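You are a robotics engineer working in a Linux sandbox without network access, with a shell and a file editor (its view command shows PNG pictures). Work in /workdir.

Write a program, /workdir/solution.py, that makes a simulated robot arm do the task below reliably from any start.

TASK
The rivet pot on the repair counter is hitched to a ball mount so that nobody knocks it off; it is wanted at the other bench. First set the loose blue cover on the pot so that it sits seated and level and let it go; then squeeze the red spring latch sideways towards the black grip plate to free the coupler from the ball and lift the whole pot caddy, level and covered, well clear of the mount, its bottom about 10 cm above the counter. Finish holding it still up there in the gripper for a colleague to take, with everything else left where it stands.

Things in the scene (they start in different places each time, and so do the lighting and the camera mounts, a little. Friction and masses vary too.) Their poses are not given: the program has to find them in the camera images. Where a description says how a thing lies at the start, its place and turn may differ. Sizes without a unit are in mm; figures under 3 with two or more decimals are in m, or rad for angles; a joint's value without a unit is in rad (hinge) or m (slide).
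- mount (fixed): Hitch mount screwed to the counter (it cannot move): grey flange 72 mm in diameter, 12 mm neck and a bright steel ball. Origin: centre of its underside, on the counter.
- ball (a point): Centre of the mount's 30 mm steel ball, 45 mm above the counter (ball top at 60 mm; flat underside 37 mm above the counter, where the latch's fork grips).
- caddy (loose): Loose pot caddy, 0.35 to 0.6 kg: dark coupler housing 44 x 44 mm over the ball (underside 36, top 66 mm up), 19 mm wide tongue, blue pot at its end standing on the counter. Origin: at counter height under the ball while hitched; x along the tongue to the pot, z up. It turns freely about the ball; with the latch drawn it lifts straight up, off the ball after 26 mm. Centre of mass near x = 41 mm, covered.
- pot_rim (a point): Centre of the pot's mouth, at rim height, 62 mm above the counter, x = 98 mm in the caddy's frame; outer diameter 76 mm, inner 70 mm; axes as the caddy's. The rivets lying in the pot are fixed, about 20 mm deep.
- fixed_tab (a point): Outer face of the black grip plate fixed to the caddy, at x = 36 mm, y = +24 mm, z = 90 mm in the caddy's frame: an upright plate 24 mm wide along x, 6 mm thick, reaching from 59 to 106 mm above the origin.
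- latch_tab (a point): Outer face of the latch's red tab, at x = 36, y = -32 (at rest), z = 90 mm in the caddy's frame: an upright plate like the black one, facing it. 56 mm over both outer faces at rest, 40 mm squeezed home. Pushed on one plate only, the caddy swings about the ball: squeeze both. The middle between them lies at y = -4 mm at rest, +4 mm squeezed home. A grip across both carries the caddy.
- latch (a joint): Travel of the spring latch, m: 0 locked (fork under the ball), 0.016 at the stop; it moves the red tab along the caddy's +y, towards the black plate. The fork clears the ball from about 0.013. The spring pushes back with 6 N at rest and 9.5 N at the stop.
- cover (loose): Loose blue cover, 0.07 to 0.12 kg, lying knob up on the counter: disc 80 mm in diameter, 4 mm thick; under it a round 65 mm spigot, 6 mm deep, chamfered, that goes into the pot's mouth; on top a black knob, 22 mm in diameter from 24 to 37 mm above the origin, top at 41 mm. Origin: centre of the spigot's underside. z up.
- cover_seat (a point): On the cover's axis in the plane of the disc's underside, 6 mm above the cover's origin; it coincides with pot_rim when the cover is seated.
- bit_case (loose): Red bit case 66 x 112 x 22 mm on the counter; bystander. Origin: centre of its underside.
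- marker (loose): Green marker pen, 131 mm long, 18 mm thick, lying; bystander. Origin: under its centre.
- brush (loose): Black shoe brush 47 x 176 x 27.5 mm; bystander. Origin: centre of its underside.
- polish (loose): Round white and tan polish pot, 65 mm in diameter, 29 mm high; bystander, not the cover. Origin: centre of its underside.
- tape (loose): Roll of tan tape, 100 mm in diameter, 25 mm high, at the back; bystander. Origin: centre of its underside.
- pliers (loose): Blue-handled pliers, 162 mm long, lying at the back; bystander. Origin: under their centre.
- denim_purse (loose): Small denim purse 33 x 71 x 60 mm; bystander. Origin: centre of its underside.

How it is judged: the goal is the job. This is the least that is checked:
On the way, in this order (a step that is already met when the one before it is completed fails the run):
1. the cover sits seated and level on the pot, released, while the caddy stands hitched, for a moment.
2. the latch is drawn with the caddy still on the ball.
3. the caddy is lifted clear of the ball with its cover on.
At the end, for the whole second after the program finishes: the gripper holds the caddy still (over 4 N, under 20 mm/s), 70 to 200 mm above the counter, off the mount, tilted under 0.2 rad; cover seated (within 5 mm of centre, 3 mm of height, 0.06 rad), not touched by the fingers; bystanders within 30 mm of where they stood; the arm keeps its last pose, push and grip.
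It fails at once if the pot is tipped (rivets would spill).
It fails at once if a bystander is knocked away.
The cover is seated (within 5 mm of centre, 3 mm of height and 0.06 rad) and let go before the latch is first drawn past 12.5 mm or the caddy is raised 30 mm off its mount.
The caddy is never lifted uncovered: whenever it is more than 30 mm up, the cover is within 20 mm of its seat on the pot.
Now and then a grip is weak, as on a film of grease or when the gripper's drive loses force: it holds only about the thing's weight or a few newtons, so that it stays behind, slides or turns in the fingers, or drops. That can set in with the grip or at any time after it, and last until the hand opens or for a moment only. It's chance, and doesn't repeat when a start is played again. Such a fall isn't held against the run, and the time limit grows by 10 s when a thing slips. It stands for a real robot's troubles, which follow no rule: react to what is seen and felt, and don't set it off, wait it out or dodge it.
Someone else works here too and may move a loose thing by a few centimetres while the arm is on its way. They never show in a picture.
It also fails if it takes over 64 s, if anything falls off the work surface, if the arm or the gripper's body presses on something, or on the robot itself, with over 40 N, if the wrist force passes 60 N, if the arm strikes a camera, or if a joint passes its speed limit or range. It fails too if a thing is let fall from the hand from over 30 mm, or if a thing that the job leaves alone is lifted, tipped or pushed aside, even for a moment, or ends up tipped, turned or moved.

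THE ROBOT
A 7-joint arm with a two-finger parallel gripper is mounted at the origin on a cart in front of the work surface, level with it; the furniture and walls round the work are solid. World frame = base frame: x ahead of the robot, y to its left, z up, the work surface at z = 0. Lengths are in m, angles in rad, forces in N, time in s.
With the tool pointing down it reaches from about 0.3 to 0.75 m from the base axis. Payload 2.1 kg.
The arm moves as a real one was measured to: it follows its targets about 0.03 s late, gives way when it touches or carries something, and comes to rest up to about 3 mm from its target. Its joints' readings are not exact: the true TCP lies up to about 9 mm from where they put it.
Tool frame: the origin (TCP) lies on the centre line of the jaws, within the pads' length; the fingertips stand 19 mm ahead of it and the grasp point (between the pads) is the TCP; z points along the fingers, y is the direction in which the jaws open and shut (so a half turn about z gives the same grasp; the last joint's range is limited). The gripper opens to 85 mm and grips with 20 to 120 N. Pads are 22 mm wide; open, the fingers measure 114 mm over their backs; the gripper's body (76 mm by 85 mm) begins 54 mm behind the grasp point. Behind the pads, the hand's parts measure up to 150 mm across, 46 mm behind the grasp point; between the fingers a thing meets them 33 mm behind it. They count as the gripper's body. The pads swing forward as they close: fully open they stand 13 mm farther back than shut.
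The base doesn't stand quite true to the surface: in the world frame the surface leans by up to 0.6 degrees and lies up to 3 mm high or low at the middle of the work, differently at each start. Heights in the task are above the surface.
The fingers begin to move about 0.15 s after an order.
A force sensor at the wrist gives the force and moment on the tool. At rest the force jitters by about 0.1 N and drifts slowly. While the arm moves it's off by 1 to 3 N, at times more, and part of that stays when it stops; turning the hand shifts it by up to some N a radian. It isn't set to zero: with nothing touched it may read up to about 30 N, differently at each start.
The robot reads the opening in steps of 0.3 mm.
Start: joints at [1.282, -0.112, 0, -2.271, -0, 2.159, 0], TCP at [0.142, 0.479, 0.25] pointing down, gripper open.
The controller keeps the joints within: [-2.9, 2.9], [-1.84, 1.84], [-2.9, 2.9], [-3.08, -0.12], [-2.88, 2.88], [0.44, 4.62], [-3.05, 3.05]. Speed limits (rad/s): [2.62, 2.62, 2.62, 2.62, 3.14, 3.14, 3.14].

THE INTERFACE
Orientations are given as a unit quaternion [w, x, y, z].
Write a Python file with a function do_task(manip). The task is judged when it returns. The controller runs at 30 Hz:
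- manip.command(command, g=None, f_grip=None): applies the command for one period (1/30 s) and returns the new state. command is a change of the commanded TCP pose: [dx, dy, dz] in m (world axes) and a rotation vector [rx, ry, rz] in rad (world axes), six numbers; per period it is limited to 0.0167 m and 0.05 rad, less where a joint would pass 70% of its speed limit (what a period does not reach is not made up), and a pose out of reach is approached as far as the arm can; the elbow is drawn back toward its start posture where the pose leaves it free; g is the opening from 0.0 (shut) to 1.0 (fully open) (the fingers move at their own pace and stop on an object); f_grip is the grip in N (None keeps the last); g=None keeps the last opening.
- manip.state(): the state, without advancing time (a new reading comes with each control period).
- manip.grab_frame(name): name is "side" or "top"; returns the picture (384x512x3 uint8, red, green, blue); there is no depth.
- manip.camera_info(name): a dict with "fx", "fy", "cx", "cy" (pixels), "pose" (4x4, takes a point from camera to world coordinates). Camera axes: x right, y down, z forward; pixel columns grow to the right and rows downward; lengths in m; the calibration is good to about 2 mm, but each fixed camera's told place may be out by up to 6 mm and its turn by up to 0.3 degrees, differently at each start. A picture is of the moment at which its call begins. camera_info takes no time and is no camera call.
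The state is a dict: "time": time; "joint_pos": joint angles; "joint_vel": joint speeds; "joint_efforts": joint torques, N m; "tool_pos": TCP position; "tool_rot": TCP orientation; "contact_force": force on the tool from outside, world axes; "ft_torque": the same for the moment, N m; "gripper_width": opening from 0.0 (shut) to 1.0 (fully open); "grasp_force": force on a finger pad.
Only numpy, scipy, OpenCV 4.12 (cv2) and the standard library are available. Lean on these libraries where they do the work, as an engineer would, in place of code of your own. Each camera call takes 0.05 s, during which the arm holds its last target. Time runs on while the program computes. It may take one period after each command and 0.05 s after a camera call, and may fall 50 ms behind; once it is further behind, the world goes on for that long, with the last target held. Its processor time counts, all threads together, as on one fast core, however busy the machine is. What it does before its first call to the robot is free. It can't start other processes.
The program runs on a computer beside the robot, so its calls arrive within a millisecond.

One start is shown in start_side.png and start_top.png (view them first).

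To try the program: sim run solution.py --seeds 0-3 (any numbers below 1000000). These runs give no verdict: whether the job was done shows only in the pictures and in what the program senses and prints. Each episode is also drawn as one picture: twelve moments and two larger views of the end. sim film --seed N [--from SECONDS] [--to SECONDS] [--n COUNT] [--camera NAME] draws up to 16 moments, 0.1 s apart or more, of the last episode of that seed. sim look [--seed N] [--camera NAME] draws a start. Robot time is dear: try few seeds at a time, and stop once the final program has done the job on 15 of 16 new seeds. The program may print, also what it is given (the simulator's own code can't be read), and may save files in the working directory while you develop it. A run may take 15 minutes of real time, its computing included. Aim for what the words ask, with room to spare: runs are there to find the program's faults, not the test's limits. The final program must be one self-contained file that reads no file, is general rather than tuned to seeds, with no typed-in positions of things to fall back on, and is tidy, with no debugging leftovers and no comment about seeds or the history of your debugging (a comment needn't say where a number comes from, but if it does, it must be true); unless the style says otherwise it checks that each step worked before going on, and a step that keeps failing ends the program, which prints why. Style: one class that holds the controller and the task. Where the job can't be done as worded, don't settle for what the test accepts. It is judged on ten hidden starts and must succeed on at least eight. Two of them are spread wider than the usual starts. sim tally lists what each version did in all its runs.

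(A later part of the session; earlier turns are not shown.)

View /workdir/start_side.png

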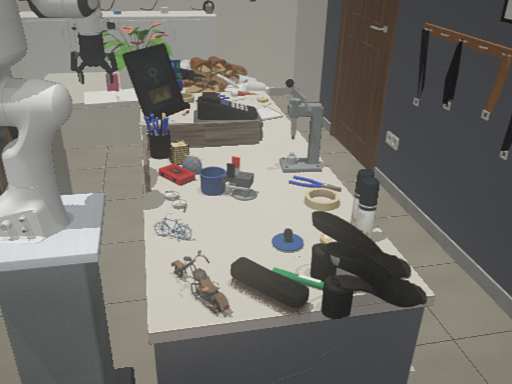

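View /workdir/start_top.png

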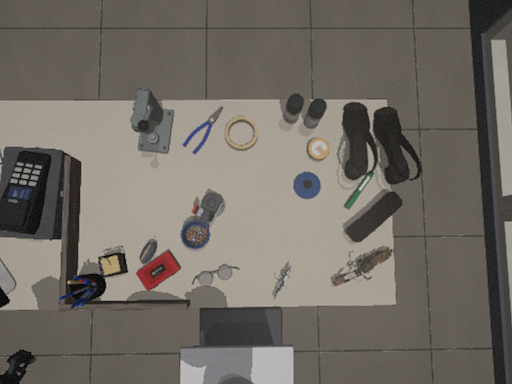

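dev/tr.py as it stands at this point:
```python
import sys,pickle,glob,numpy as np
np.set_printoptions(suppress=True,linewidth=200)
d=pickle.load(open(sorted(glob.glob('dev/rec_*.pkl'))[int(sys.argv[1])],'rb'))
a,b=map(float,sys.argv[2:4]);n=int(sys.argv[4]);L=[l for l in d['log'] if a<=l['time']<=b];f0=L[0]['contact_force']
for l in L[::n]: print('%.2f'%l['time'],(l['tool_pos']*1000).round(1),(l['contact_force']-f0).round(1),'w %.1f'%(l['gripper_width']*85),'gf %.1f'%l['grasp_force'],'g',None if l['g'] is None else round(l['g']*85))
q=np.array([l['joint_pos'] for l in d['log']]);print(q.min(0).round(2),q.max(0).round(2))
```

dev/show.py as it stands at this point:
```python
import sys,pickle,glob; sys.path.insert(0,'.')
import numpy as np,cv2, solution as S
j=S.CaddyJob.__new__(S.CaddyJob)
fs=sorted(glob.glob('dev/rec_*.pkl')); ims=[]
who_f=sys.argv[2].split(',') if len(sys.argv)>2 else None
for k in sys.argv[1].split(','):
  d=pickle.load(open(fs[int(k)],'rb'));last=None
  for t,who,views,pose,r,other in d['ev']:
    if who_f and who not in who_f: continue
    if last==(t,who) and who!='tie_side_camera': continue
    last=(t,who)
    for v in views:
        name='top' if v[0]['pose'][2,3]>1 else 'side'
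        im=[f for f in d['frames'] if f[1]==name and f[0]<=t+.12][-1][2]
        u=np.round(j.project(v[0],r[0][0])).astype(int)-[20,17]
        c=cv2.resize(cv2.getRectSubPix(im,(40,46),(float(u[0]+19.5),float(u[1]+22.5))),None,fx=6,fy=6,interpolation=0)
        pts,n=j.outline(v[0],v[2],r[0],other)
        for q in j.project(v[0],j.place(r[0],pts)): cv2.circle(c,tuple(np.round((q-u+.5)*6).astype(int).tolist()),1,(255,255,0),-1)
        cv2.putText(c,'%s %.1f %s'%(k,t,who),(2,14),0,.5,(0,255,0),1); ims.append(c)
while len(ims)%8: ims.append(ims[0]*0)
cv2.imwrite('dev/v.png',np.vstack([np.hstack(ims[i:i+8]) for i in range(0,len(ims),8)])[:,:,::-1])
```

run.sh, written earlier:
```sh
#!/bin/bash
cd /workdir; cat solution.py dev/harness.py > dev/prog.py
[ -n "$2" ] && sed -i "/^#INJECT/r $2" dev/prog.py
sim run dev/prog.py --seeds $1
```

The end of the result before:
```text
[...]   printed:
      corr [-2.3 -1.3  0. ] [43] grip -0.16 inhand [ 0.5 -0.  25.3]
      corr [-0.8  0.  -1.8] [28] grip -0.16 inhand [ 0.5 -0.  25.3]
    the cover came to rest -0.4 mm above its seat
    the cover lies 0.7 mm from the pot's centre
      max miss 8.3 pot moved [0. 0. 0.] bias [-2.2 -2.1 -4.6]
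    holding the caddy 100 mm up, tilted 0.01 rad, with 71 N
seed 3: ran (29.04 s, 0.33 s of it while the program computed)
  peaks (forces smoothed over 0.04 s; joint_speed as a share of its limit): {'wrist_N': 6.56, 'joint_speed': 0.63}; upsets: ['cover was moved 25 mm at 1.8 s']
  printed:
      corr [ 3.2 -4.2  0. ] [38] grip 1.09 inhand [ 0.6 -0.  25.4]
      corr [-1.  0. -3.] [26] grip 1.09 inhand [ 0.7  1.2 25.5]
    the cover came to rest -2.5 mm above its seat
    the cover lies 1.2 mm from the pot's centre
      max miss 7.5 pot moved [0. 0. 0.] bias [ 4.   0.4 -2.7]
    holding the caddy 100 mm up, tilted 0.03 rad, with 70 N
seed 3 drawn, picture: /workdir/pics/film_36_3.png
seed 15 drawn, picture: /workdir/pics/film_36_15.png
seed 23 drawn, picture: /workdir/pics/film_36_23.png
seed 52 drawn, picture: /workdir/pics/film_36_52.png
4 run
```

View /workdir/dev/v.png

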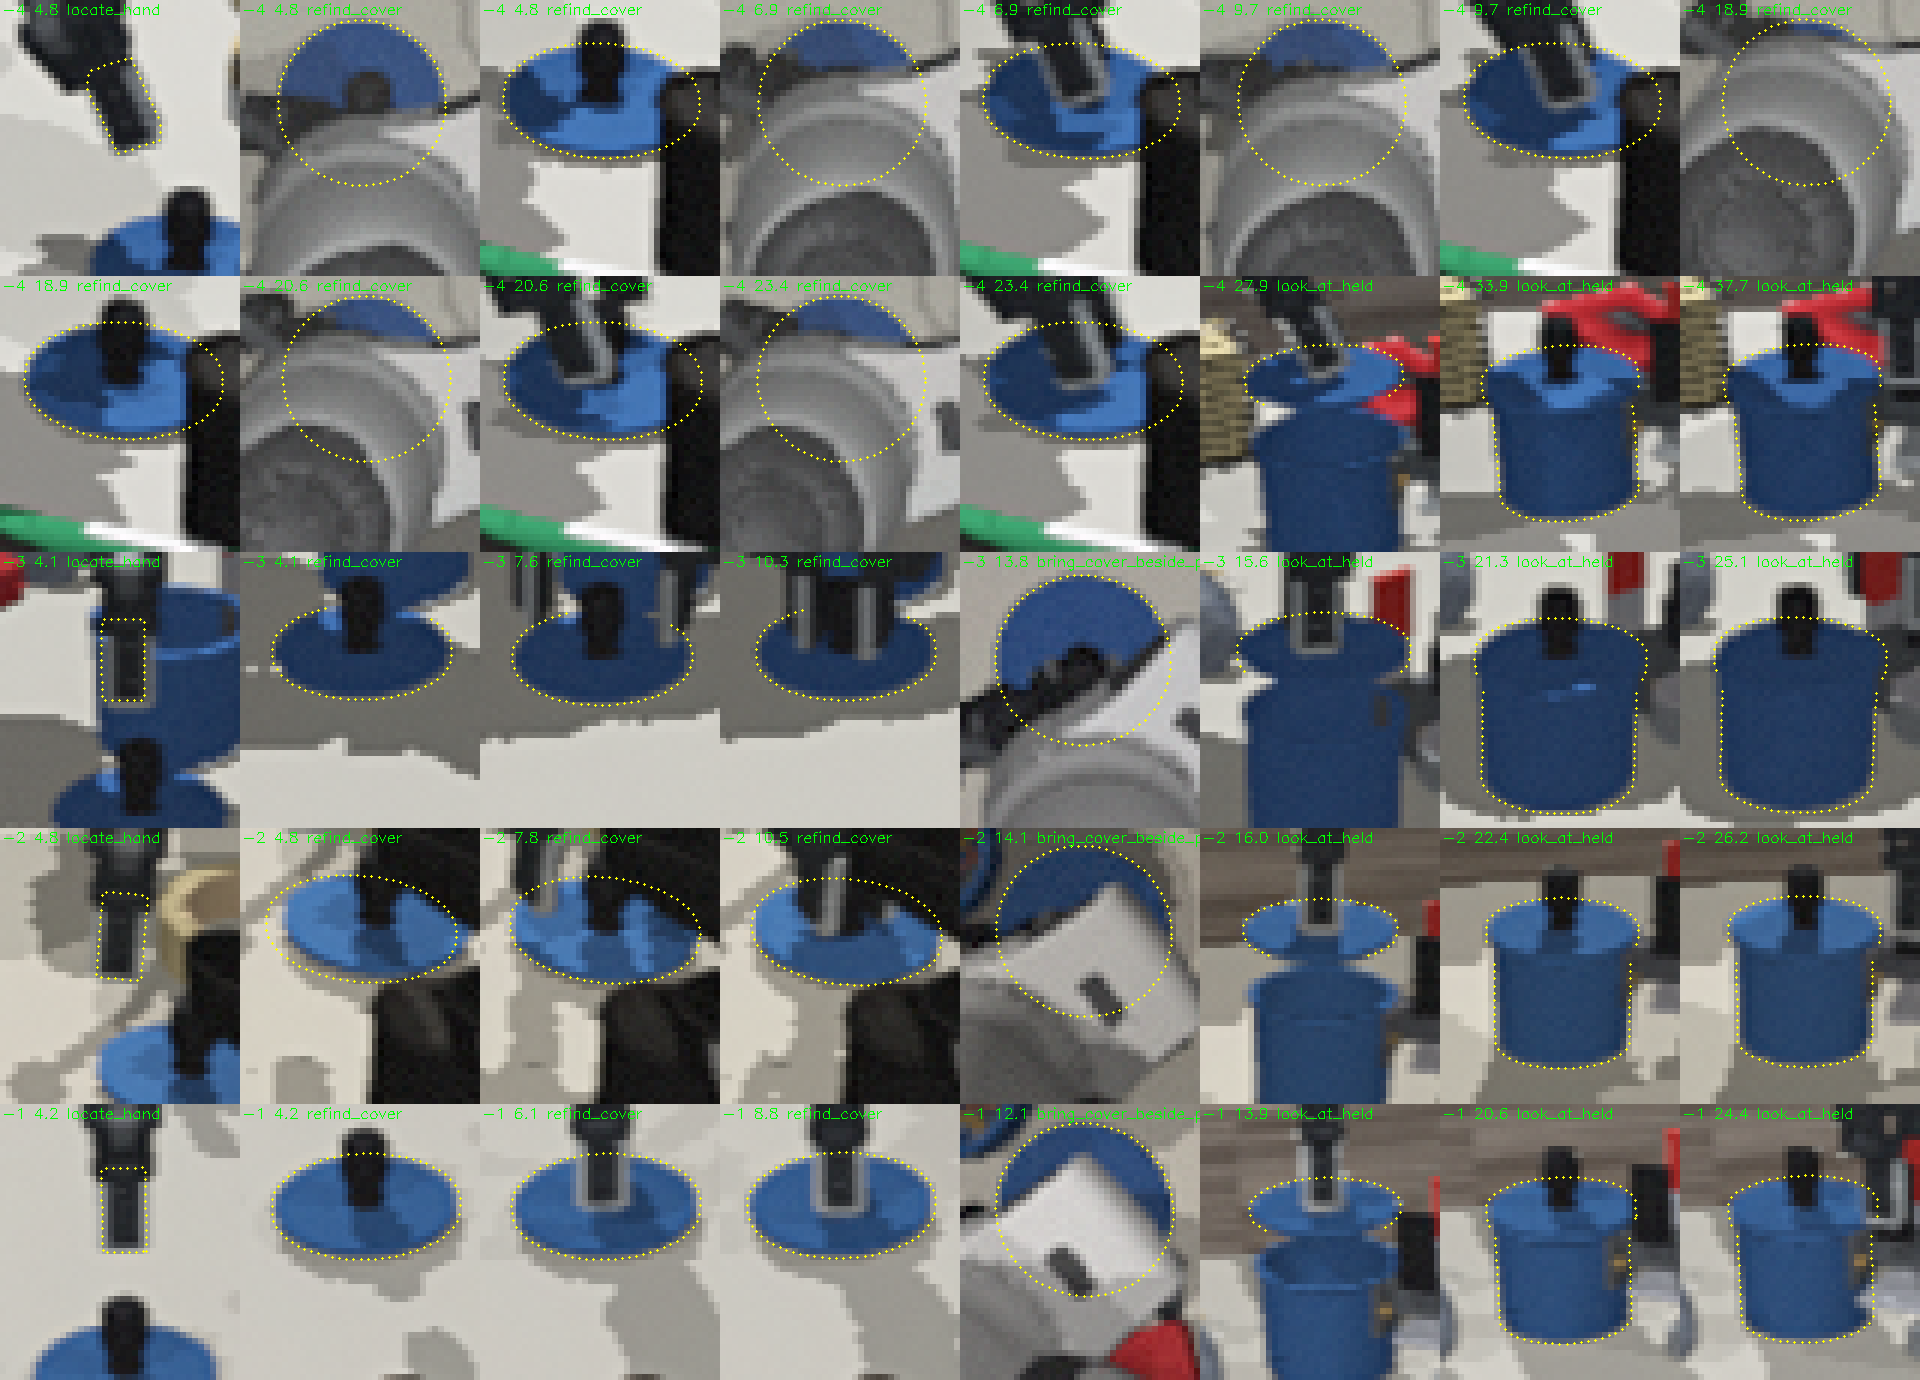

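```bash
cd /workdir; cat > dev/inj_15.py <<'E'
MAX_ROUNDS=4
_orp=_Dev.report
def _rp(s,why):
    _orp(s,why); print('   heading',round(s._ch,2),'tcp',(s.tcp*1000).round(0),'cover',(s.cover[0]*1000).round(0),'dF',(s.state['contact_force']-s.manip.log[-12]['contact_force']).round(1),'dM',(s.state['ft_torque']-s.manip.log[-12]['ft_torque']).round(2))
_Dev.report=_rp
E
dev/run.sh 15 dev/inj_15.py; cat solution.py
```

```text
seed 15: ran (37.18 s, 0.42 s of it while the program computed)
  peaks (forces smoothed over 0.04 s; joint_speed as a share of its limit): {'wrist_N': 11.08, 'joint_speed': 0.56}
  printed:
    6.4 s: the hand met something on its way
       heading 0.41 tcp [ 404. -239.   43.] cover [ 405. -241.    6.] dF [-4.8  1.4 20.1] dM [ 0.46  1.1  -0.  ]
    16.5 s: the hand met something on its way
       heading -1.59 tcp [ 405. -242.   43.] cover [ 406. -242.    6.] dF [-4.1  3.3 19. ] dM [1.13 0.66 0.08]
    25.8 s: the hand met something on its way
       heading -0.34 tcp [ 406. -242.   43.] cover [ 407. -243.    6.] dF [-7.8  2.7 25.2] dM [1.54 1.65 0.1 ]
    34.8 s: the hand met something on its way
       heading 1.16 tcp [ 407. -242.   43.] cover [ 408. -242.    6.] dF [-5.8  3.8 22.3] dM [0.78 1.41 0.03]
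    giving up: the job is not done after 4 rounds
seed 15 drawn, picture: /workdir/pics/film_37_15.png
1 run
"""Cover the rivet pot, draw the caddy's latch and lift the caddy off its ball mount.

Places are kept in a scene frame: the world as the top camera sees it, with the counter
at z = 0. The side camera and the arm are tied to that frame by measurement on the way.
A pose is a pair (position, Rotation); a shape is a list of convex parts, each an array
of points. A step that did not work raises RuntimeError; the hand then withdraws, the
scene is surveyed afresh and the job goes on from what is found.
"""

import itertools

import cv2
import numpy as np
from scipy.ndimage import map_coordinates
from scipy.optimize import least_squares
from scipy.spatial.transform import Rotation

RATE = 30
UP = np.array([0.0, 0.0, 1.0])
LEVEL = Rotation.identity()
MAX_ROUNDS = 8

# Arm and hand
JOINT_SPEED_LIMITS = np.array([2.62] * 4 + [3.14] * 3)
STROKE = 0.085
TIP_AHEAD = 0.019
KNOB_OPENING = 0.055
OPEN_TIP_AHEAD = 0.015  # at the knob opening
TAB_OPENING = 0.076
COVER_GRIP = 40.0
CADDY_GRIP = 70.0
FULL_GRIP = 120.0

# Cover, from the centre of its disc's underside
DISC_RADIUS = 0.040
DISC_TOP = 0.004
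SPIGOT_DEPTH = 0.006
CARRY_HEIGHT = 0.030  # over the rim; clears it even if the knob slides down the pads

# Caddy, from the centre of the pot's rim
RIM_HEIGHT = 0.062
TABS_HEIGHT = 0.106
TABS_MIDDLE = np.array([-0.062, -0.004, 0.025])
TAB_CENTRES = np.array([[-0.062, 0.021, 0.025], [-0.062, -0.029, 0.025]])
BALL = np.array([-0.098, 0.0, -0.017])
TABS_REST = 0.056
TABS_HOME = 0.040
LIFT_HEIGHT = 0.100

# How far a fit may expect to move a pose: x, y, z, tilt about its own x, about its own y
RESTING = (0.01, 0.01, 0.0, 0.0, 0.0)
HELD = (0.004, 0.004, 0.004, 0.0, 0.0)
FALLEN = (0.01, 0.01, 0.01, 0.1, 0.2)
FROM_ABOVE = (0.003, 0.004, 0.0, 0.0, 0.0)
FROM_THE_SIDE = (0.005, 0.0005, 0.008, 0.0, 0.1)


class CaddyJob:
    """The arm's controller, the perception and the task."""

    def __init__(self, manip):
        cv2.setNumThreads(1)
        self.manip = manip
        self.state = manip.state()
        self.goal = np.array(self.state["tool_pos"])
        self.attitude = Rotation.from_quat(self.state["tool_rot"], scalar_first=True)
        self.last_shift, self.last_turn = np.zeros(3), LEVEL
        self.bias = np.zeros(3)  # scene position minus the arm's reading
        self.bias_doubt = None  # the direction in which the bias is still to be found by touch

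        self.top = manip.camera_info("top")
        self.side = manip.camera_info("side")  # tied to the scene at the pot
        self.side_at_cover = self.side

        body = self.cylinder(0.036, -RIM_HEIGHT, -0.003)
        self.disc = [self.cylinder(DISC_RADIUS, 0.0, DISC_TOP)]
        self.lip = [self.cylinder(DISC_RADIUS, -0.003, 0.0)]
        self.open_pot = self.lip + [body]
        self.covered_pot = [self.cylinder(DISC_RADIUS, -0.003, DISC_TOP), body]
        self.fingertips = [self.box((-0.009, 0.009), (-0.007, 0.007), (-0.015, TIP_AHEAD - 0.002))]

        flank = np.vstack([self.box((-0.014, 0.014), [0.045], [-0.01]),
                           self.box((-0.02, 0, 0.02), (0.04, 0.055, 0.07), (-0.03, -0.046, -0.065)),
                           self.box((-0.038, 0, 0.038), (0.015, 0.04), (-0.056, -0.08, -0.11))])
        self.hand_bulk = np.vstack([flank, flank * (1, -1, 1)])

        self.in_hand = None
        self.pot = None
        self.cover = None
        self.backdrop = None  # side picture without the arm
        self.free_room = None  # per camera, each pixel's distance from anything on the counter
        self.blocked_headings = []
        self.cover_on_pot = False
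        self.felt_seated = False
        self.caddy_lifted = False
        self.latch_followed = 0.0

    # ------------------------------------------------------------------ geometry

    @staticmethod
    def cylinder(radius, low, high):
        angles = np.linspace(0, 2 * np.pi, 48, endpoint=False)
        return np.array([(radius * np.cos(a), radius * np.sin(a), z)
                         for z in (low, high) for a in angles])

    @staticmethod
    def box(*spans):
        return np.array(list(itertools.product(*spans)))

    @staticmethod
    def place(pose, points):
        return pose[0] + pose[1].apply(points)

    @staticmethod
    def tilt(rotation):
        return np.arccos(np.clip(rotation.apply(UP)[2], -1, 1))

    @staticmethod
    def hand_attitude(heading):
        """Fingers straight down, the pads' width along the heading."""
        return Rotation.from_euler("ZX", [heading, np.pi])

    @staticmethod
    def project(camera, points):
        local = (points - camera["pose"][:3, 3]) @ camera["pose"][:3, :3]
        focal, centre = (camera["fx"], camera["fy"]), (camera["cx"], camera["cy"])
        return local[..., :2] / local[..., 2:] * focal + centre

    @staticmethod
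    def unproject(camera, pixel, point, normal=UP):
        """Where a pixel's ray meets the plane through point."""
        eye = camera["pose"][:3, 3]
        ray = camera["pose"][:3, :3] @ [(pixel[0] - camera["cx"]) / camera["fx"],
                                        (pixel[1] - camera["cy"]) / camera["fy"], 1.0]
        return eye + ray * np.dot(point - eye, normal) / np.dot(ray, normal)

    @staticmethod
    def sight_line(camera, point):
        ray = point - camera["pose"][:3, 3]
        return ray / np.linalg.norm(ray)

    # ------------------------------------------------------------------ image measurement

    def grab(self, name):
        return self.manip.grab_frame(name).astype(np.float32)

    @staticmethod
    def blueness(picture):
        return picture[..., 2] - picture[..., 0]

    @staticmethod
    def sample(image, pixels):
        return map_coordinates(image, [pixels[..., 1], pixels[..., 0]], order=1, mode="nearest")

    def hulls(self, camera, shape, pose):
        """Per part, the corners of its silhouette: on the part and in the picture."""
        result = []
        for part in shape:
            pixels = self.project(camera, self.place(pose, part)).astype(np.float32)
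            order = cv2.convexHull(pixels, returnPoints=False)[:, 0]
            result.append((part[order], pixels[order]))
        return result

    def outline(self, camera, shape, pose, other=None):
        """Points along a shape's silhouette, with their outward normals in the picture.

        Stretches that overlap `other`, a (shape, pose) of the same colour, are left out.
        """
        hulls = self.hulls(camera, shape, pose)
        foreign = [(hull, 2.0) for _, hull in self.hulls(camera, *other)] if other else []
        points, normals = [], []
        for corners, hull in hulls:
            sides = np.roll(hull, -1, axis=0) - hull
            lengths = np.linalg.norm(sides, axis=1)
            ends = np.cumsum(lengths)
            along = np.arange(0.5, ends[-1], 1.2)
            k = np.searchsorted(ends, along)
            share = (1 - (ends[k] - along) / lengths[k])[:, None]
            masks = foreign + [(h, 0.7) for _, h in hulls if h is not hull]
            free = [all(cv2.pointPolygonTest(h, pixel, True) < -gap for h, gap in masks)
                    for pixel in (hull[k] + share * sides[k]).tolist()]
            points.append((corners[k] + share * (np.roll(corners, -1, axis=0) - corners)[k])[free])
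            normals.append((sides[k, ::-1] * (1, -1) / lengths[k, None])[free])
        return np.vstack(points), np.vstack(normals)

    def seek(self, view, pose, reach, normal=UP):
        """Slide a pose in a plane, by up to `reach` pixels, to where its outline shows best.

        A view is (camera, image in which the thing is bright, shape).
        """
        camera, image, shape = view
        points, normals = self.outline(camera, shape, pose)
        pixels = self.project(camera, self.place(pose, points))[::2]
        shifts = self.box(*[np.arange(-reach, reach + 1, 1.5)] * 2)
        inside = self.sample(image, shifts[:, None] + pixels - 1.5 * normals[::2])
        outside = self.sample(image, shifts[:, None] + pixels + 1.5 * normals[::2])
        score = np.clip(inside - np.maximum(outside, 0), 0, 50).mean(axis=1)
        pixel = self.project(camera, pose[0]) + shifts[score.argmax()]
        return self.unproject(camera, pixel, pose[0], normal), pose[1]

    def edges(self, view, pose, reach, other):
        """The steepest fall in brightness across each outline point, where there is one."""
        camera, image, shape = view
        points, normals = self.outline(camera, shape, pose, other)
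        pixels = self.project(camera, self.place(pose, points))
        steps = np.arange(-reach - 1, reach + 1.1, 0.25)
        profile = self.sample(image, pixels[:, None] + normals[:, None] * steps[:, None])
        fall, steps = profile[:, :-8] - profile[:, 8:], steps[4:-4]
        steepest, peak = steps[fall.argmax(axis=1)], fall.max(axis=1)
        weight = np.maximum(fall - peak[:, None] / 2, 0) * (abs(steps - steepest[:, None]) < 1.6)
        offset = weight @ steps / (weight.sum(axis=1) + 1e-9)
        found = (peak > 20) & (abs(steepest) < reach)
        return points[found], normals[found], (pixels + normals * offset[:, None])[found]

    def fit(self, views, pose, spread, other=None):
        """Refine a pose on the edges in all views; also count each view's matching edges."""
        def moved(x):
            change = x[:5] * spread
            return pose[0] + change[:3], pose[1] * Rotation.from_rotvec([*change[3:], 0])

        def misfits(x):
            trial = moved(x)
            shrinks = 0.3 + 0.15 * x[5:]  # blur moves a dark thing's edges inwards, in pixels
            return [np.sum((self.project(view[0], self.place(trial, points)) - seen) * normals, 1)
                    - shrink for view, (points, normals, seen), shrink in zip(views, edges, shrinks)]

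        def cauchy_with_prior(x):
            misfit = np.concatenate(misfits(x))
            return np.r_[np.sign(misfit) * np.sqrt(np.log1p((misfit / 0.6) ** 2)), x]

        x = np.zeros(5 + len(views))
        for reach in (4, 2, 2):
            edges = [self.edges(view, moved(x), reach, other) for view in views]
            x = least_squares(cauchy_with_prior, x, ftol=1e-3).x
        return moved(x), [int(np.sum(abs(misfit) < 0.8)) for misfit in misfits(x)]

    def tie_side_camera(self, blue, shape, pose, reach):
        """The side camera, shifted to see a resting thing where the top camera does."""
        view = (self.side, blue, shape)
        seen, (matches,) = self.fit([view], self.seek(view, pose, reach), RESTING)
        if matches < 22:
            return self.side
        shift, sight = pose[0] - seen[0], self.sight_line(self.side, pose[0])
        mount = np.array(self.side["pose"])
        mount[:3, 3] += shift - sight * np.dot(shift, sight)
        return dict(self.side, pose=mount)

    # ------------------------------------------------------------------ finding things

    def find_discs(self, blue):
        """Pixels of the open pot (a blue ring) and the cover (a blue disc); None if unseen."""
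        mask = (blue > 15).astype(np.float32)
        radii = np.hypot(*np.mgrid[-20:21, -20:21]) * self.top["pose"][2, 3] / self.top["fx"]

        def share(image, inner, outer):
            band = ((radii > inner) & (radii < outer)).astype(np.float32)
            return cv2.filter2D(image, -1, band / band.sum())

        ring = share(cv2.dilate(mask, None), 0.036, 0.041) - share(mask, 0.045, 0.052)
        fill = share(mask, 0.016, 0.026)
        scores = ring * (fill < 0.65), (ring + fill) / 2 * (fill > 0.8)
        return [pixel if score > 0.7 else None for _, score, _, pixel in map(cv2.minMaxLoc, scores)]

    def centroid(self, weight, shape, pose, margin):
        """Offset in pixels of the weight near a shape's top view from that view's middle."""
        (_, hull), = self.hulls(self.top, shape, pose)
        moments = cv2.moments(hull)
        middle = np.array([moments["m10"], moments["m01"]]) / moments["m00"]
        pixels = self.box(*[np.arange(-12, 13)] * 2) + np.round(middle)
        near = [cv2.pointPolygonTest(hull, pixel, True) > -margin for pixel in pixels.tolist()]
        weights = self.sample(weight, pixels) * near
        if weights.sum() < 0.3 * moments["m00"]:
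            raise RuntimeError("the knob or the red tab does not show from above")
        return np.average(pixels, axis=0, weights=weights) - middle

    def find_heading(self, picture, pot):
        """Turn the pot's pose about its axis so that the red tab and coupler are in place."""
        red = np.clip((picture[..., 0] - picture[..., 1:].max(axis=2) - 12) / 35, 0, 1)
        counter = self.counter_colour(self.top, picture, pot[0])
        dark = ((picture / counter).mean(axis=2) < 0.7) * (1 - red)
        tab = self.box((-0.074, -0.050), (-0.032, -0.026), (0.014, 0.044))
        tab_top = self.box(np.linspace(-0.071, -0.053, 5), [-0.029], [0.042])
        coupler = self.box(np.linspace(-0.115, -0.065, 6), np.linspace(-0.016, 0.016, 3), [0.0])

        def turned(angle):
            return pot[0], pot[1] * Rotation.from_rotvec(angle * UP)

        def seen(points, angle):
            return self.project(self.top, self.place(turned(angle), points))

        angle = max(np.arange(0, 2 * np.pi, 0.04),
                    key=lambda a: self.sample(red, seen(tab_top, a)).mean()
                    + self.sample(dark, seen(coupler, a)).mean())
        for _ in range(3):
            per_radian = (seen(tab, angle + 0.01) - seen(tab, angle)).mean(axis=0) / 0.01
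            offset = self.centroid(red, [tab], turned(angle), 1.5)
            angle += offset @ per_radian / (per_radian @ per_radian)
        return turned(angle)

    def counter_colour(self, camera, picture, point):
        """The commonest colour on the counter round a point."""
        grid = self.box(*[np.linspace(-0.13, 0.13, 14)] * 2, [0]) + point * (1, 1, 0)
        pixels = self.project(camera, grid)
        return np.array([np.median(self.sample(picture[..., k], pixels)) for k in range(3)])

    def map_free_room(self, camera, picture, darkest):
        """Each pixel's distance from anything dark, coloured or thin, the cover apart."""
< truncated lines 322-609 >
...clip(1 - np.array(rooms) / 5, 0, 1) ** 2
            crowding = np.minimum(above, beside).sum() + 0.03 * above.sum()
            blocked = sum(max(0, 1 - abs(np.sin(heading - tried))) for tried in self.blocked_headings)
            return crowding + 20 * blocked + 0.6 * abs(heading - usual)

        return min(usual + np.linspace(-1.5, 1.5, 13), key=drawback)

    def check_knob_held(self):
        if not 0.012 < self.width < 0.028:
            raise RuntimeError("the knob is not in the fingers")

    def check_knob_firm(self):
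        self.check_knob_held()
        if self.state["grasp_force"] < COVER_GRIP / 2:
            raise RuntimeError("the grip on the knob is weak")

    def straddle_knob(self):
        """Bring the open fingers down round the knob, following it if it has been moved."""
        heading = self.choose_heading()
        position, attitude = self.knob_grip(heading)
        if np.linalg.norm((position - self.target)[:2]) > 0.03:
            self.approach(position + 0.065 * UP, attitude, KNOB_OPENING)
        for _ in range(3):
            if not self.cover_on_pot:
                self.cover = self.refind_cover()
                heading = self.choose_heading()
                position, attitude = self.knob_grip(heading)
            self.move(position + 0.065 * UP, attitude, opening=KNOB_OPENING)
            self.blocked_headings.append(heading)  # until the fingertips have found the disc
            self.move(position + (0.014 if self.cover_on_pot else 0.008) * UP, speed=0.08, limit=10.0)
            if self.cover_on_pot or np.linalg.norm(self.refind_cover()[0] - self.cover[0]) < 0.006:
                return heading
            self.blocked_headings.pop()
            self.move(self.target + 0.05 * UP)
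        raise RuntimeError("the cover does not stay in one place")

    def pick_cover(self):
        """Feel for the disc with the fingertips and grip the knob just above it."""
        heading = self.straddle_knob()
        touched = self.press(0.03, self.rest(0.2, trim=1.0))
        rise = self.cover[0][2] + DISC_TOP + OPEN_TIP_AHEAD - self.tcp[2]
        if not touched or abs(rise) > 0.015:
            raise RuntimeError("the fingertips did not find the cover's disc")
        self.blocked_headings.pop()
        if self.bias_doubt.any():
            self.bias += self.bias_doubt * rise / self.bias_doubt[2]
            self.bias_doubt = np.zeros(3)
        else:
            self.cover = self.cover[0] - rise * UP, self.cover[1]
        self.move(self.target + 0.004 * UP)
        self.move(*self.knob_grip(heading))
        self.rest(0.2, trim=1.0)
        self.close(COVER_GRIP)
        self.check_knob_firm()

        if not self.cover_on_pot:  # the jaws have centred the cover, which shows where they are
            jaw_axis = self.attitude.apply([0, 1, 0])
            seen = self.refind_cover()[0]
            self.bias += jaw_axis * np.dot(seen - self.tcp, jaw_axis)
            self.cover = np.r_[seen[:2], self.cover[0][2]], self.cover[1]
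        self.take((self.cover[0], Rotation.from_rotvec(heading * UP)))

    def take(self, pose):
        """Note the pose that a thing has in the hand."""
        back = self.attitude.inv()
        self.in_hand = back.apply(pose[0] - self.tcp), back * pose[1]

    def held(self):
        """The pose of the thing in the hand."""
        return self.place((self.tcp, self.attitude), self.in_hand[0]), self.attitude * self.in_hand[1]

    def carry(self, position, axis=UP, heading=0.0, **options):
        """Bring the held thing to a position, its axis along `axis`, turned by `heading`."""
        upright = Rotation.align_vectors(axis, self.held()[1].apply(UP))[0]
        attitude = Rotation.from_rotvec(heading * axis) * upright * self.attitude
        self.move(position - attitude.apply(self.in_hand[0]), attitude, **options)

    def correct(self, seen):
        """Put a small miss of the held cover down to the arm, the rest to sliding."""
        self.bias += np.clip(seen[0] - self.held()[0], -0.003, 0.003)
        self.take(seen)

    def bring_cover_beside_pot(self):
        """Carry the cover to where the way in passes the tabs, and show it to the top camera."""
        side = self.pot[1].inv().apply(self.cover[0] - self.pot[0])[1]
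        beside = self.place(self.pot, [0.01, -0.095 if side < -0.04 else 0.095, CARRY_HEIGHT])
        way = np.linspace(self.cover[0], beside, 30)[:, None] - self.place(self.pot, TAB_CENTRES)
        over_tabs = np.linalg.norm(way[..., :2], axis=2).min() < DISC_RADIUS + 0.022
        height = max(beside[2], over_tabs * (TABS_HEIGHT + CARRY_HEIGHT))
        self.carry(np.r_[self.cover[0][:2], height], watch=self.check_knob_firm)
        heading = self.lid_heading()
        self.carry(np.r_[beside[:2], height], UP, heading - self.attitude.as_euler("ZYX")[0],
                   watch=self.check_knob_firm)

        # Leaning the wrist back, as far as the elbow can fold, uncovers the disc's far edge.
        forward = np.array([np.cos(heading), np.sin(heading), 0.0])
        lean = min(0.3 + self.sight_line(self.top, beside) @ forward,
                   max(np.hypot(*beside[:2]) - 0.3, 0) / 0.26)
        self.carry(beside, np.cos(lean) * UP - np.sin(lean) * forward, watch=self.check_knob_firm)
        self.rest(0.2)
        view = (self.top, self.blueness(self.grab("top")), self.disc)
        seen, (matches,) = self.fit([view], self.held(), FROM_ABOVE, (self.lip, self.pot))
        if matches >= 12:
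            self.correct(seen)
        self.carry(beside, self.pot[1].apply(UP), watch=self.check_knob_firm)

    def bring_cover_over_pot(self):
        """Centre the cover over the mouth by the side camera."""
        axis = self.pot[1].apply(UP)
        for _ in range(3):
            self.carry(self.place(self.pot, CARRY_HEIGHT * UP), axis, limit=8.0,
                       watch=self.check_knob_held)
            self.settle()
            view = (self.side, self.blueness(self.grab("side")), self.disc)
            if not self.caddy_lifted:
                self.refind_pot(view[1], self.held())
            seen = self.look_at_held(view, (self.open_pot, self.pot), 15)
            turned = self.tilt(self.pot[1].inv() * seen[1]) > 0.08
            self.correct(seen if turned else (seen[0], self.held()[1]))
            if not turned and np.linalg.norm((seen[0] - self.pot[0])[:2]) < 0.008:
                return
        raise RuntimeError("the cover does not hang level over the pot")

    def look_at_held(self, view, other, least):
        """The held thing's pose from the side; it may have slid or turned in the fingers."""
        starts = self.held(), self.seek(view, self.held(), 9, np.array([0.0, 1.0, 0.0]))
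        pose, (matches,) = max((self.fit([view], start, FROM_THE_SIDE, other) for start in starts),
                               key=lambda result: result[1])
        if matches < least:
            raise RuntimeError("what the hand should hold is not to be seen there")
        return pose

    def seat_cover(self):
        """Fetch the cover, set it in the pot's mouth and let go."""
        self.felt_seated = False
        if self.bias_doubt is None:
            self.locate_hand()
        self.pick_cover()
        self.bring_cover_beside_pot()
        self.bring_cover_over_pot()
        self.carry(self.pot[0] + (SPIGOT_DEPTH + 0.006) * UP, self.pot[1].apply(UP), limit=10.0,
                   watch=self.check_knob_held)
        self.settle()
        zero = self.rest(0.15)
        if not self.press(0.03, zero, least_width=0.012):
            raise RuntimeError("the cover did not come down on the pot")
        if self.held()[0][2] > self.pot[0][2] + 0.002:
            self.feel_for_mouth(zero)
        proud = self.held()[0][2] - self.pot[0][2]
        print(f"the cover came to rest {1000 * proud:.1f} mm above its seat")
        self.felt_seated = proud < 0.0025
        self.rest(0.5, opening=KNOB_OPENING)

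    def feel_for_mouth(self, zero):
        """Circle with the cover pressed lightly on the rim until its spigot drops in."""
        height = self.tcp[2]
        phase = np.linspace(0, 1, 3 * RATE)
        radius = 0.005 * np.minimum(1, 5 * np.minimum(phase, 1 - phase))
        path = radius[:, None] * np.c_[np.cos(4 * np.pi * phase), np.sin(4 * np.pi * phase), 0 * phase]
        for shift in np.diff(path, axis=0):
            load = (self.state["contact_force"] - zero)[2] / 3.0
            self.step(shift - UP * np.clip(1 - load, -1, 1) * 0.012 / RATE)
            if self.tcp[2] < height - 0.003:
                break
        self.press(0.01, zero)

    # ------------------------------------------------------------------ the caddy

    def check_latch_held(self):
        if not TABS_HOME - 0.008 < self.width < TABS_HOME + 0.001:
            raise RuntimeError(f"the latch is not held home (opening {1000 * self.width:.0f} mm)")
        if self.state["grasp_force"] < CADDY_GRIP / 4:
            raise RuntimeError("the grip on the tabs is weak")

    def tab_grip(self):
        """The hand's pose across both tabs at rest, a little towards the centre of mass."""
        attitude = min((self.pot[1] * self.hand_attitude(heading) for heading in (0, np.pi)),
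                       key=lambda option: (option * self.hand_attitude(0).inv()).magnitude())
        return self.place(self.pot, TABS_MIDDLE + (0.003, 0, 0)), attitude

    def follow_latch(self):
        """This period's shift that keeps the black plate still while the opening changes.

        The hand follows the middle between the tabs and rises as the pads swing forward.
        """
        travel = np.clip(TABS_REST - self.width, 0, TABS_REST - TABS_HOME) / 2
        change, self.latch_followed = travel - self.latch_followed, travel
        return self.pot[1].apply([0, change, 0.3 * change])

    def draw_latch(self, zero):
        """Squeeze the tabs home, slowly enough for the hand to follow."""
        self.latch_followed = 0.0
        for opening in np.linspace(TABS_REST + 0.004, TABS_HOME - 0.008, 40):
            self.step(self.follow_latch() + self.give_way(zero), opening=opening, grip=CADDY_GRIP)
        for _ in range(RATE // 2):
            self.step(self.follow_latch() + self.give_way(zero), opening=0.0)
        self.check_latch_held()

    def covered_pot_view(self):
        return self.side, self.blueness(self.grab("side")), self.covered_pot

    def refind_caddy(self):
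        """The caddy's pose from the side, starting from where it last rested."""
        self.take(self.pot)
        return self.look_at_held(self.covered_pot_view(), None, 30)

    def watch_caddy(self):
        """Check by feel and by sight that the caddy goes with the hand; return its pose."""
        self.check_latch_held()
        seen, (matches,) = self.fit([self.covered_pot_view()], self.held(), FROM_THE_SIDE)
        if matches < 30 or np.linalg.norm(seen[0] - self.held()[0]) > 0.007:
            raise RuntimeError("the caddy slips in the fingers")
        self.caddy_lifted |= seen[0][2] > RIM_HEIGHT + 0.02
        return seen

    def raise_caddy(self, zero):
        """Lift straight up, giving way sideways, until the caddy hangs level and still."""
        self.take(self.refind_caddy())
        rim_goal = LIFT_HEIGHT + RIM_HEIGHT
        heights = (rim_goal - self.held()[0][2]) * (1 - np.cos(np.linspace(0, np.pi, 28))) / 2
        for rise in np.diff(heights):
            self.step(rise * UP + self.give_way(zero), trim=UP)
            if (self.state["contact_force"] - zero)[2] < -25.0:
                raise RuntimeError("the coupler does not come off the ball")
            self.watch_caddy()

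        for _ in range(4):
            poses = []
            for _ in range(4):
                self.step(trim=1.0)
                poses.append(self.watch_caddy())
            rim, rotation = poses[-1]
            if self.tilt(rotation) > 0.06 or abs(rim[2] - rim_goal) > 0.008:
                self.take(poses[-1])
                self.carry(np.r_[rim[:2], rim_goal], watch=self.check_latch_held)
            elif np.linalg.norm(rim - poses[0][0]) < 0.002:
                print(f"holding the caddy {1000 * (rim[2] - RIM_HEIGHT):.0f} mm up, tilted "
                      f"{self.tilt(rotation):.2f} rad, with {self.state['grasp_force']:.0f} N")
                return
        raise RuntimeError("the caddy does not hang still and level")

    def put_back(self, grip_height, zero):
        """Get a slipping caddy down onto the ball quickly and loosen the fingers round its tabs."""
        least = TABS_HOME - 0.008
        drop = max(self.target[2] - grip_height - 0.03, 0.0)
        for sink in np.diff(drop * (1 - np.cos(np.linspace(0, np.pi, 15))) / 2):
            if self.width < least or (self.state["contact_force"] - zero)[2] > 10.0:
                break
            self.step(self.follow_latch() - sink * UP, grip=FULL_GRIP)
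        self.press(self.target[2] - grip_height + 0.003, zero, speed=0.04, least_width=least)
        if self.width < least:
            raise RuntimeError("the caddy has left the fingers")
        for _ in range(round(0.6 * RATE)):
            self.step(self.follow_latch(), opening=TABS_REST + 0.012)
        self.pot = self.refind_caddy()

    def lift_caddy(self):
        """Draw the latch and lift the caddy; grip afresh on the spot if it slips."""
        position, attitude = self.tab_grip()
        self.approach(position + self.pot[1].apply(0.07 * UP), attitude, TAB_OPENING)
        self.rest(0.1)
        if np.linalg.norm(self.refind_caddy()[0] - self.pot[0]) > 0.005:
            raise RuntimeError("the caddy is no longer where it was")
        for _ in range(3):
            self.move(*self.tab_grip(), speed=0.1, limit=12.0)
            self.settle()
            zero = self.rest(0.3, opening=TABS_REST + 0.004)
            grip_height = self.target[2]
            try:
                self.draw_latch(zero)
                self.raise_caddy(zero)
                return
            except RuntimeError as why:
                self.report(why)
            self.put_back(grip_height, zero)
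        raise RuntimeError("the caddy keeps slipping")

    # ------------------------------------------------------------------ the task

    def report(self, why):
        print(f"{self.state['time']:.1f} s: {why}")

    def run(self):
        """Each round surveys the scene and does the step that is due."""
        for _ in range(MAX_ROUNDS):
            try:
                if self.pot is not None:
                    self.withdraw()
                self.survey()
                if self.cover_is_seated():
                    self.lift_caddy()
                    return
                self.seat_cover()
            except RuntimeError as why:
                self.report(why)
        self.let_go()
        print(f"giving up: the job is not done after {MAX_ROUNDS} rounds")


def do_task(manip):
    CaddyJob(manip).run()
```

```bash
cd /workdir; cat > dev/t8.py <<'E'
import sys,pickle,glob; sys.path.insert(0,'.')
import numpy as np
np.set_printoptions(suppress=True,linewidth=200)
for k,f in enumerate(sorted(glob.glob('dev/rec_*.pkl'))):
    d=pickle.load(open(f,'rb'));L=d['log'];T=np.array([l['time'] for l in L])
    e=[e for e in d['ev'] if e[1]=='locate_hand']
    if not e: continue
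    e=e[0];l=L[np.argmin(abs(T-e[0]))];b=e[4][0][0]-l['tool_pos']
    c=next(x for x in L if x['time']>e[0] and x['grasp_force']>1.0 and x['gripper_width']>.5)
    print(k,d['ev'][0][4][0][0].round(3),'finger-look bias',(b*1000).round(1),e[4][1],'first finger contact raw z %.1f at %.1f'%(c['tool_pos'][2]*1000,c['time']),'+bias %.1f'%((c['tool_pos'][2]+b[2])*1000))
E
python3 dev/t8.py; python3 dev/tr.py -1 5.5 6.8 1; python3 dev/show.py -1,18 locate_hand,tie_side_camera,refind_cover
```

View /workdir/dev/v.png

```text
0 [0.522 0.19  0.062] finger-look bias [-7.   4.3  4.5] [18] first finger contact raw z 30.8 at 6.7 +bias 35.3
1 [0.461 0.116 0.062] finger-look bias [ 1.7 -0.4  0.1] [20] first finger contact raw z 32.7 at 6.8 +bias 32.9
3 [0.486 0.026 0.062] finger-look bias [-5.   0.8  0.3] [16] first finger contact raw z 25.3 at 7.1 +bias 25.7
4 [0.46  0.179 0.062] finger-look bias [-7.4 -0.1 -3. ] [26] first finger contact raw z 33.8 at 6.8 +bias 30.9
5 [0.424 0.165 0.062] finger-look bias [ 0.7 -0.6 -1.5] [25] first finger contact raw z 30.7 at 6.8 +bias 29.3
6 [0.466 0.092 0.062] finger-look bias [-2.5  1.   0.6] [23] first finger contact raw z 29.3 at 7.0 +bias 29.9
7 [0.49  0.178 0.062] finger-look bias [-1.9 -0.4 -2.3] [27] first finger contact raw z 30.4 at 7.7 +bias 28.1
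8 [0.395 0.178 0.062] finger-look bias [-0.3 -1.4 -3.9] [19] first finger contact raw z 33.0 at 6.9 +bias 29.1
9 [0.549 0.066 0.062] finger-look bias [-0.6 -0.5  0.5] [25] first finger contact raw z 31.7 at 7.1 +bias 32.1
10 [0.528 0.067 0.062] finger-look bias [ 5.6 -1.3  0. ] [27] first finger contact raw z 30.8 at 7.3 +bias 30.8
11 [0.503 0.138 0.062] finger-look bias [-8.8  2.6 -0.8] [19] first finger contact raw z 29.1 at 7.4 +bias 28.3
12 [0.528 0.067 0.062] finger-look bias [ 5.6 -1.3  0. ] [27] first finger contact raw z 30.8 at 7.3 +bias 30.8
13 [0.565 0.215 0.062] finger-look bias [ 2.4  0.1 -0.7] [26] first finger contact raw z 30.4 at 7.2 +bias 29.7
14 [0.53  0.062 0.062] finger-look bias [-9.4  2.8  2.5] [14] first finger contact raw z 30.3 at 6.8 +bias 32.8
15 [0.546 0.211 0.062] finger-look bias [ 3.6  0.5 -0. ] [28] first finger contact raw z 22.5 at 7.7 +bias 22.5
16 [0.532 0.22  0.062] finger-look bias [ 0.7 -2.8 -4.4] [16] first finger contact raw z 35.0 at 9.3 +bias 30.6
17 [0.573 0.07  0.062] finger-look bias [-4.2 -2.  -5. ] [16] first finger contact raw z 32.8 at 7.6 +bias 27.7
18 [0.484 0.078 0.062] finger-look bias [1.4 3.6 5.7] [22] first finger contact raw z 25.6 at 9.3 +bias 31.2
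19 [0.513 0.281 0.062] finger-look bias [ 0.5 -0.9 -1.9] [18] first finger contact raw z 29.6 at 7.4 +bias 27.7
20 [0.434 0.189 0.062] finger-look bias [-7.9 -0.8 -5.5] [19] first finger contact raw z 33.6 at 7.9 +bias 28.1
21 [0.486 0.026 0.062] finger-look bias [-2.5  1.3  2.3] [15] first finger contact raw z 24.8 at 8.5 +bias 27.2
22 [0.532 0.22  0.062] finger-look bias [ 1.4 -3.2 -5.6] [17] first finger contact raw z 34.5 at 8.7 +bias 28.8
23 [0.513 0.281 0.062] finger-look bias [ 0.8 -1.1 -3.2] [26] first finger contact raw z 27.8 at 7.2 +bias 24.6
24 [0.484 0.078 0.062] finger-look bias [ 4.  10.3 19.1] [18] first finger contact raw z 23.7 at 6.4 +bias 42.9
5.51 [ 400.3 -249.2   77.7] [0. 0. 0.] w 54.8 gf 0.0 g None
5.54 [ 400.3 -249.2   77.5] [-0.  -0.2  0. ] w 54.8 gf 0.0 g None
5.58 [ 400.2 -249.2   77.1] [-0.2  0.5 -0.4] w 54.8 gf 0.0 g None
5.61 [ 400.2 -249.3   76.5] [ 0.  -0.3 -0.9] w 54.8 gf 0.0 g None
5.64 [ 400.1 -249.4   75.6] [ 0.1  0.3 -0.3] w 54.8 gf 0.0 g None
5.67 [ 400.  -249.5   74.4] [ 0.1 -0.4 -0.6] w 54.8 gf 0.0 g None
5.71 [ 399.9 -249.5   72.9] [-0.1 -0.8  0.4] w 54.8 gf 0.0 g None
5.74 [ 399.9 -249.5   71.2] [ 0.2 -0.1 -0.5] w 54.8 gf 0.0 g None
5.78 [ 399.8 -249.6   69.3] [-0.1 -0.3  0. ] w 54.8 gf 0.0 g None
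5.81 [ 399.7 -249.6   67.1] [-0.5 -0.7  0. ] w 54.8 gf 0.0 g None
5.84 [ 399.6 -249.6   64.9] [-0.6 -0.9 -1. ] w 54.8 gf 0.0 g None
5.88 [ 399.6 -249.6   62.5] [ 0.3 -0.2 -0.7] w 54.8 gf 0.0 g None
5.91 [ 399.5 -249.5   60. ] [-0.2 -0.7 -0.5] w 54.8 gf 0.0 g None
5.94 [ 399.4 -249.5   57.4] [-0.4 -0.5 -1.1] w 54.8 gf 0.0 g None
5.97 [ 399.4 -249.5   54.8] [ 0.1  0.  -0.7] w 54.8 gf 0.0 g None
6.01 [ 399.3 -249.4   52.1] [-0.3  0.6 -0.7] w 54.8 gf 0.0 g None
6.04 [ 399.3 -249.5   49.4] [-0.4  0.6 -0.1] w 54.8 gf 0.0 g None
6.08 [ 399.3 -249.5   46.6] [-0.1  0.5 -0.3] w 54.8 gf 0.0 g None
6.11 [ 399.3 -249.5   43.9] [-0.5 -0.3 -0.1] w 54.8 gf 0.0 g None
6.14 [ 399.3 -249.5   41.3] [-0.1  0.2 -0.2] w 54.8 gf 0.0 g None
6.17 [ 399.4 -249.6   38.7] [-0.2 -0.2  0.3] w 54.8 gf 0.0 g None
6.21 [ 399.4 -249.5   36.2] [0.  0.2 0. ] w 54.8 gf 0.0 g None
6.24 [ 399.5 -249.6   33.9] [ 0.6 -0.5  0.5] w 54.8 gf 0.0 g None
6.28 [ 399.5 -249.5   31.7] [ 0.6 -0.5  0.5] w 54.8 gf 0.0 g None
6.31 [ 399.5 -249.6   29.7] [ 0.1 -0.4  0.3] w 54.8 gf 0.0 g None
6.34 [ 399.5 -249.6   27.9] [ 0.   0.1 -0.5] w 54.8 gf 0.0 g None
6.38 [ 399.6 -249.6   26.3] [-0.4 -0.3 -0.1] w 54.8 gf 0.0 g None
6.41 [ 399.6 -249.7   24.9] [ 0.5 -0.6 -0.7] w 54.8 gf 0.0 g None
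6.44 [ 399.7 -249.7   23.7] [-4.9  1.9 19.8] w 54.8 gf 12.1 g None
6.47 [ 400.1 -250.    24.1] [ 0.5 -0.4  0.1] w 54.8 gf 0.0 g None
6.51 [ 400.5 -250.2   24.3] [ 0.4 -0.3 -0.3] w 54.8 gf 0.0 g None
6.54 [ 400.5 -250.1   24.2] [ 0.2 -0.3 -0.1] w 54.8 gf 0.0 g None
6.58 [ 400.4 -250.    23.9] [-0.2 -0.2 -0.3] w 54.8 gf 0.2 g None
6.61 [ 400.5 -250.    23.9] [-0.3  0.2  1.6] w 54.8 gf 0.8 g None
6.64 [ 400.5 -250.    23.9] [-0.9 -0.3  2.4] w 54.8 gf 1.5 g None
6.67 [ 400.5 -250.    23.9] [-1.  0.  3.] w 54.8 gf 1.8 g None
6.71 [ 400.5 -250.    23.9] [-1.3  0.   4. ] w 54.8 gf 2.1 g None
6.74 [ 400.5 -250.    23.8] [-1.2  0.1  3.5] w 54.8 gf 1.9 g None
6.78 [ 400.5 -250.    23.8] [-1.6  0.3  4.8] w 54.8 gf 2.6 g None
[-0.54 -0.76 -0.75 -2.93 -0.41  2.16 -1.79] [ 1.28  0.3   0.45 -2.27  0.24  2.78  1.03]
```

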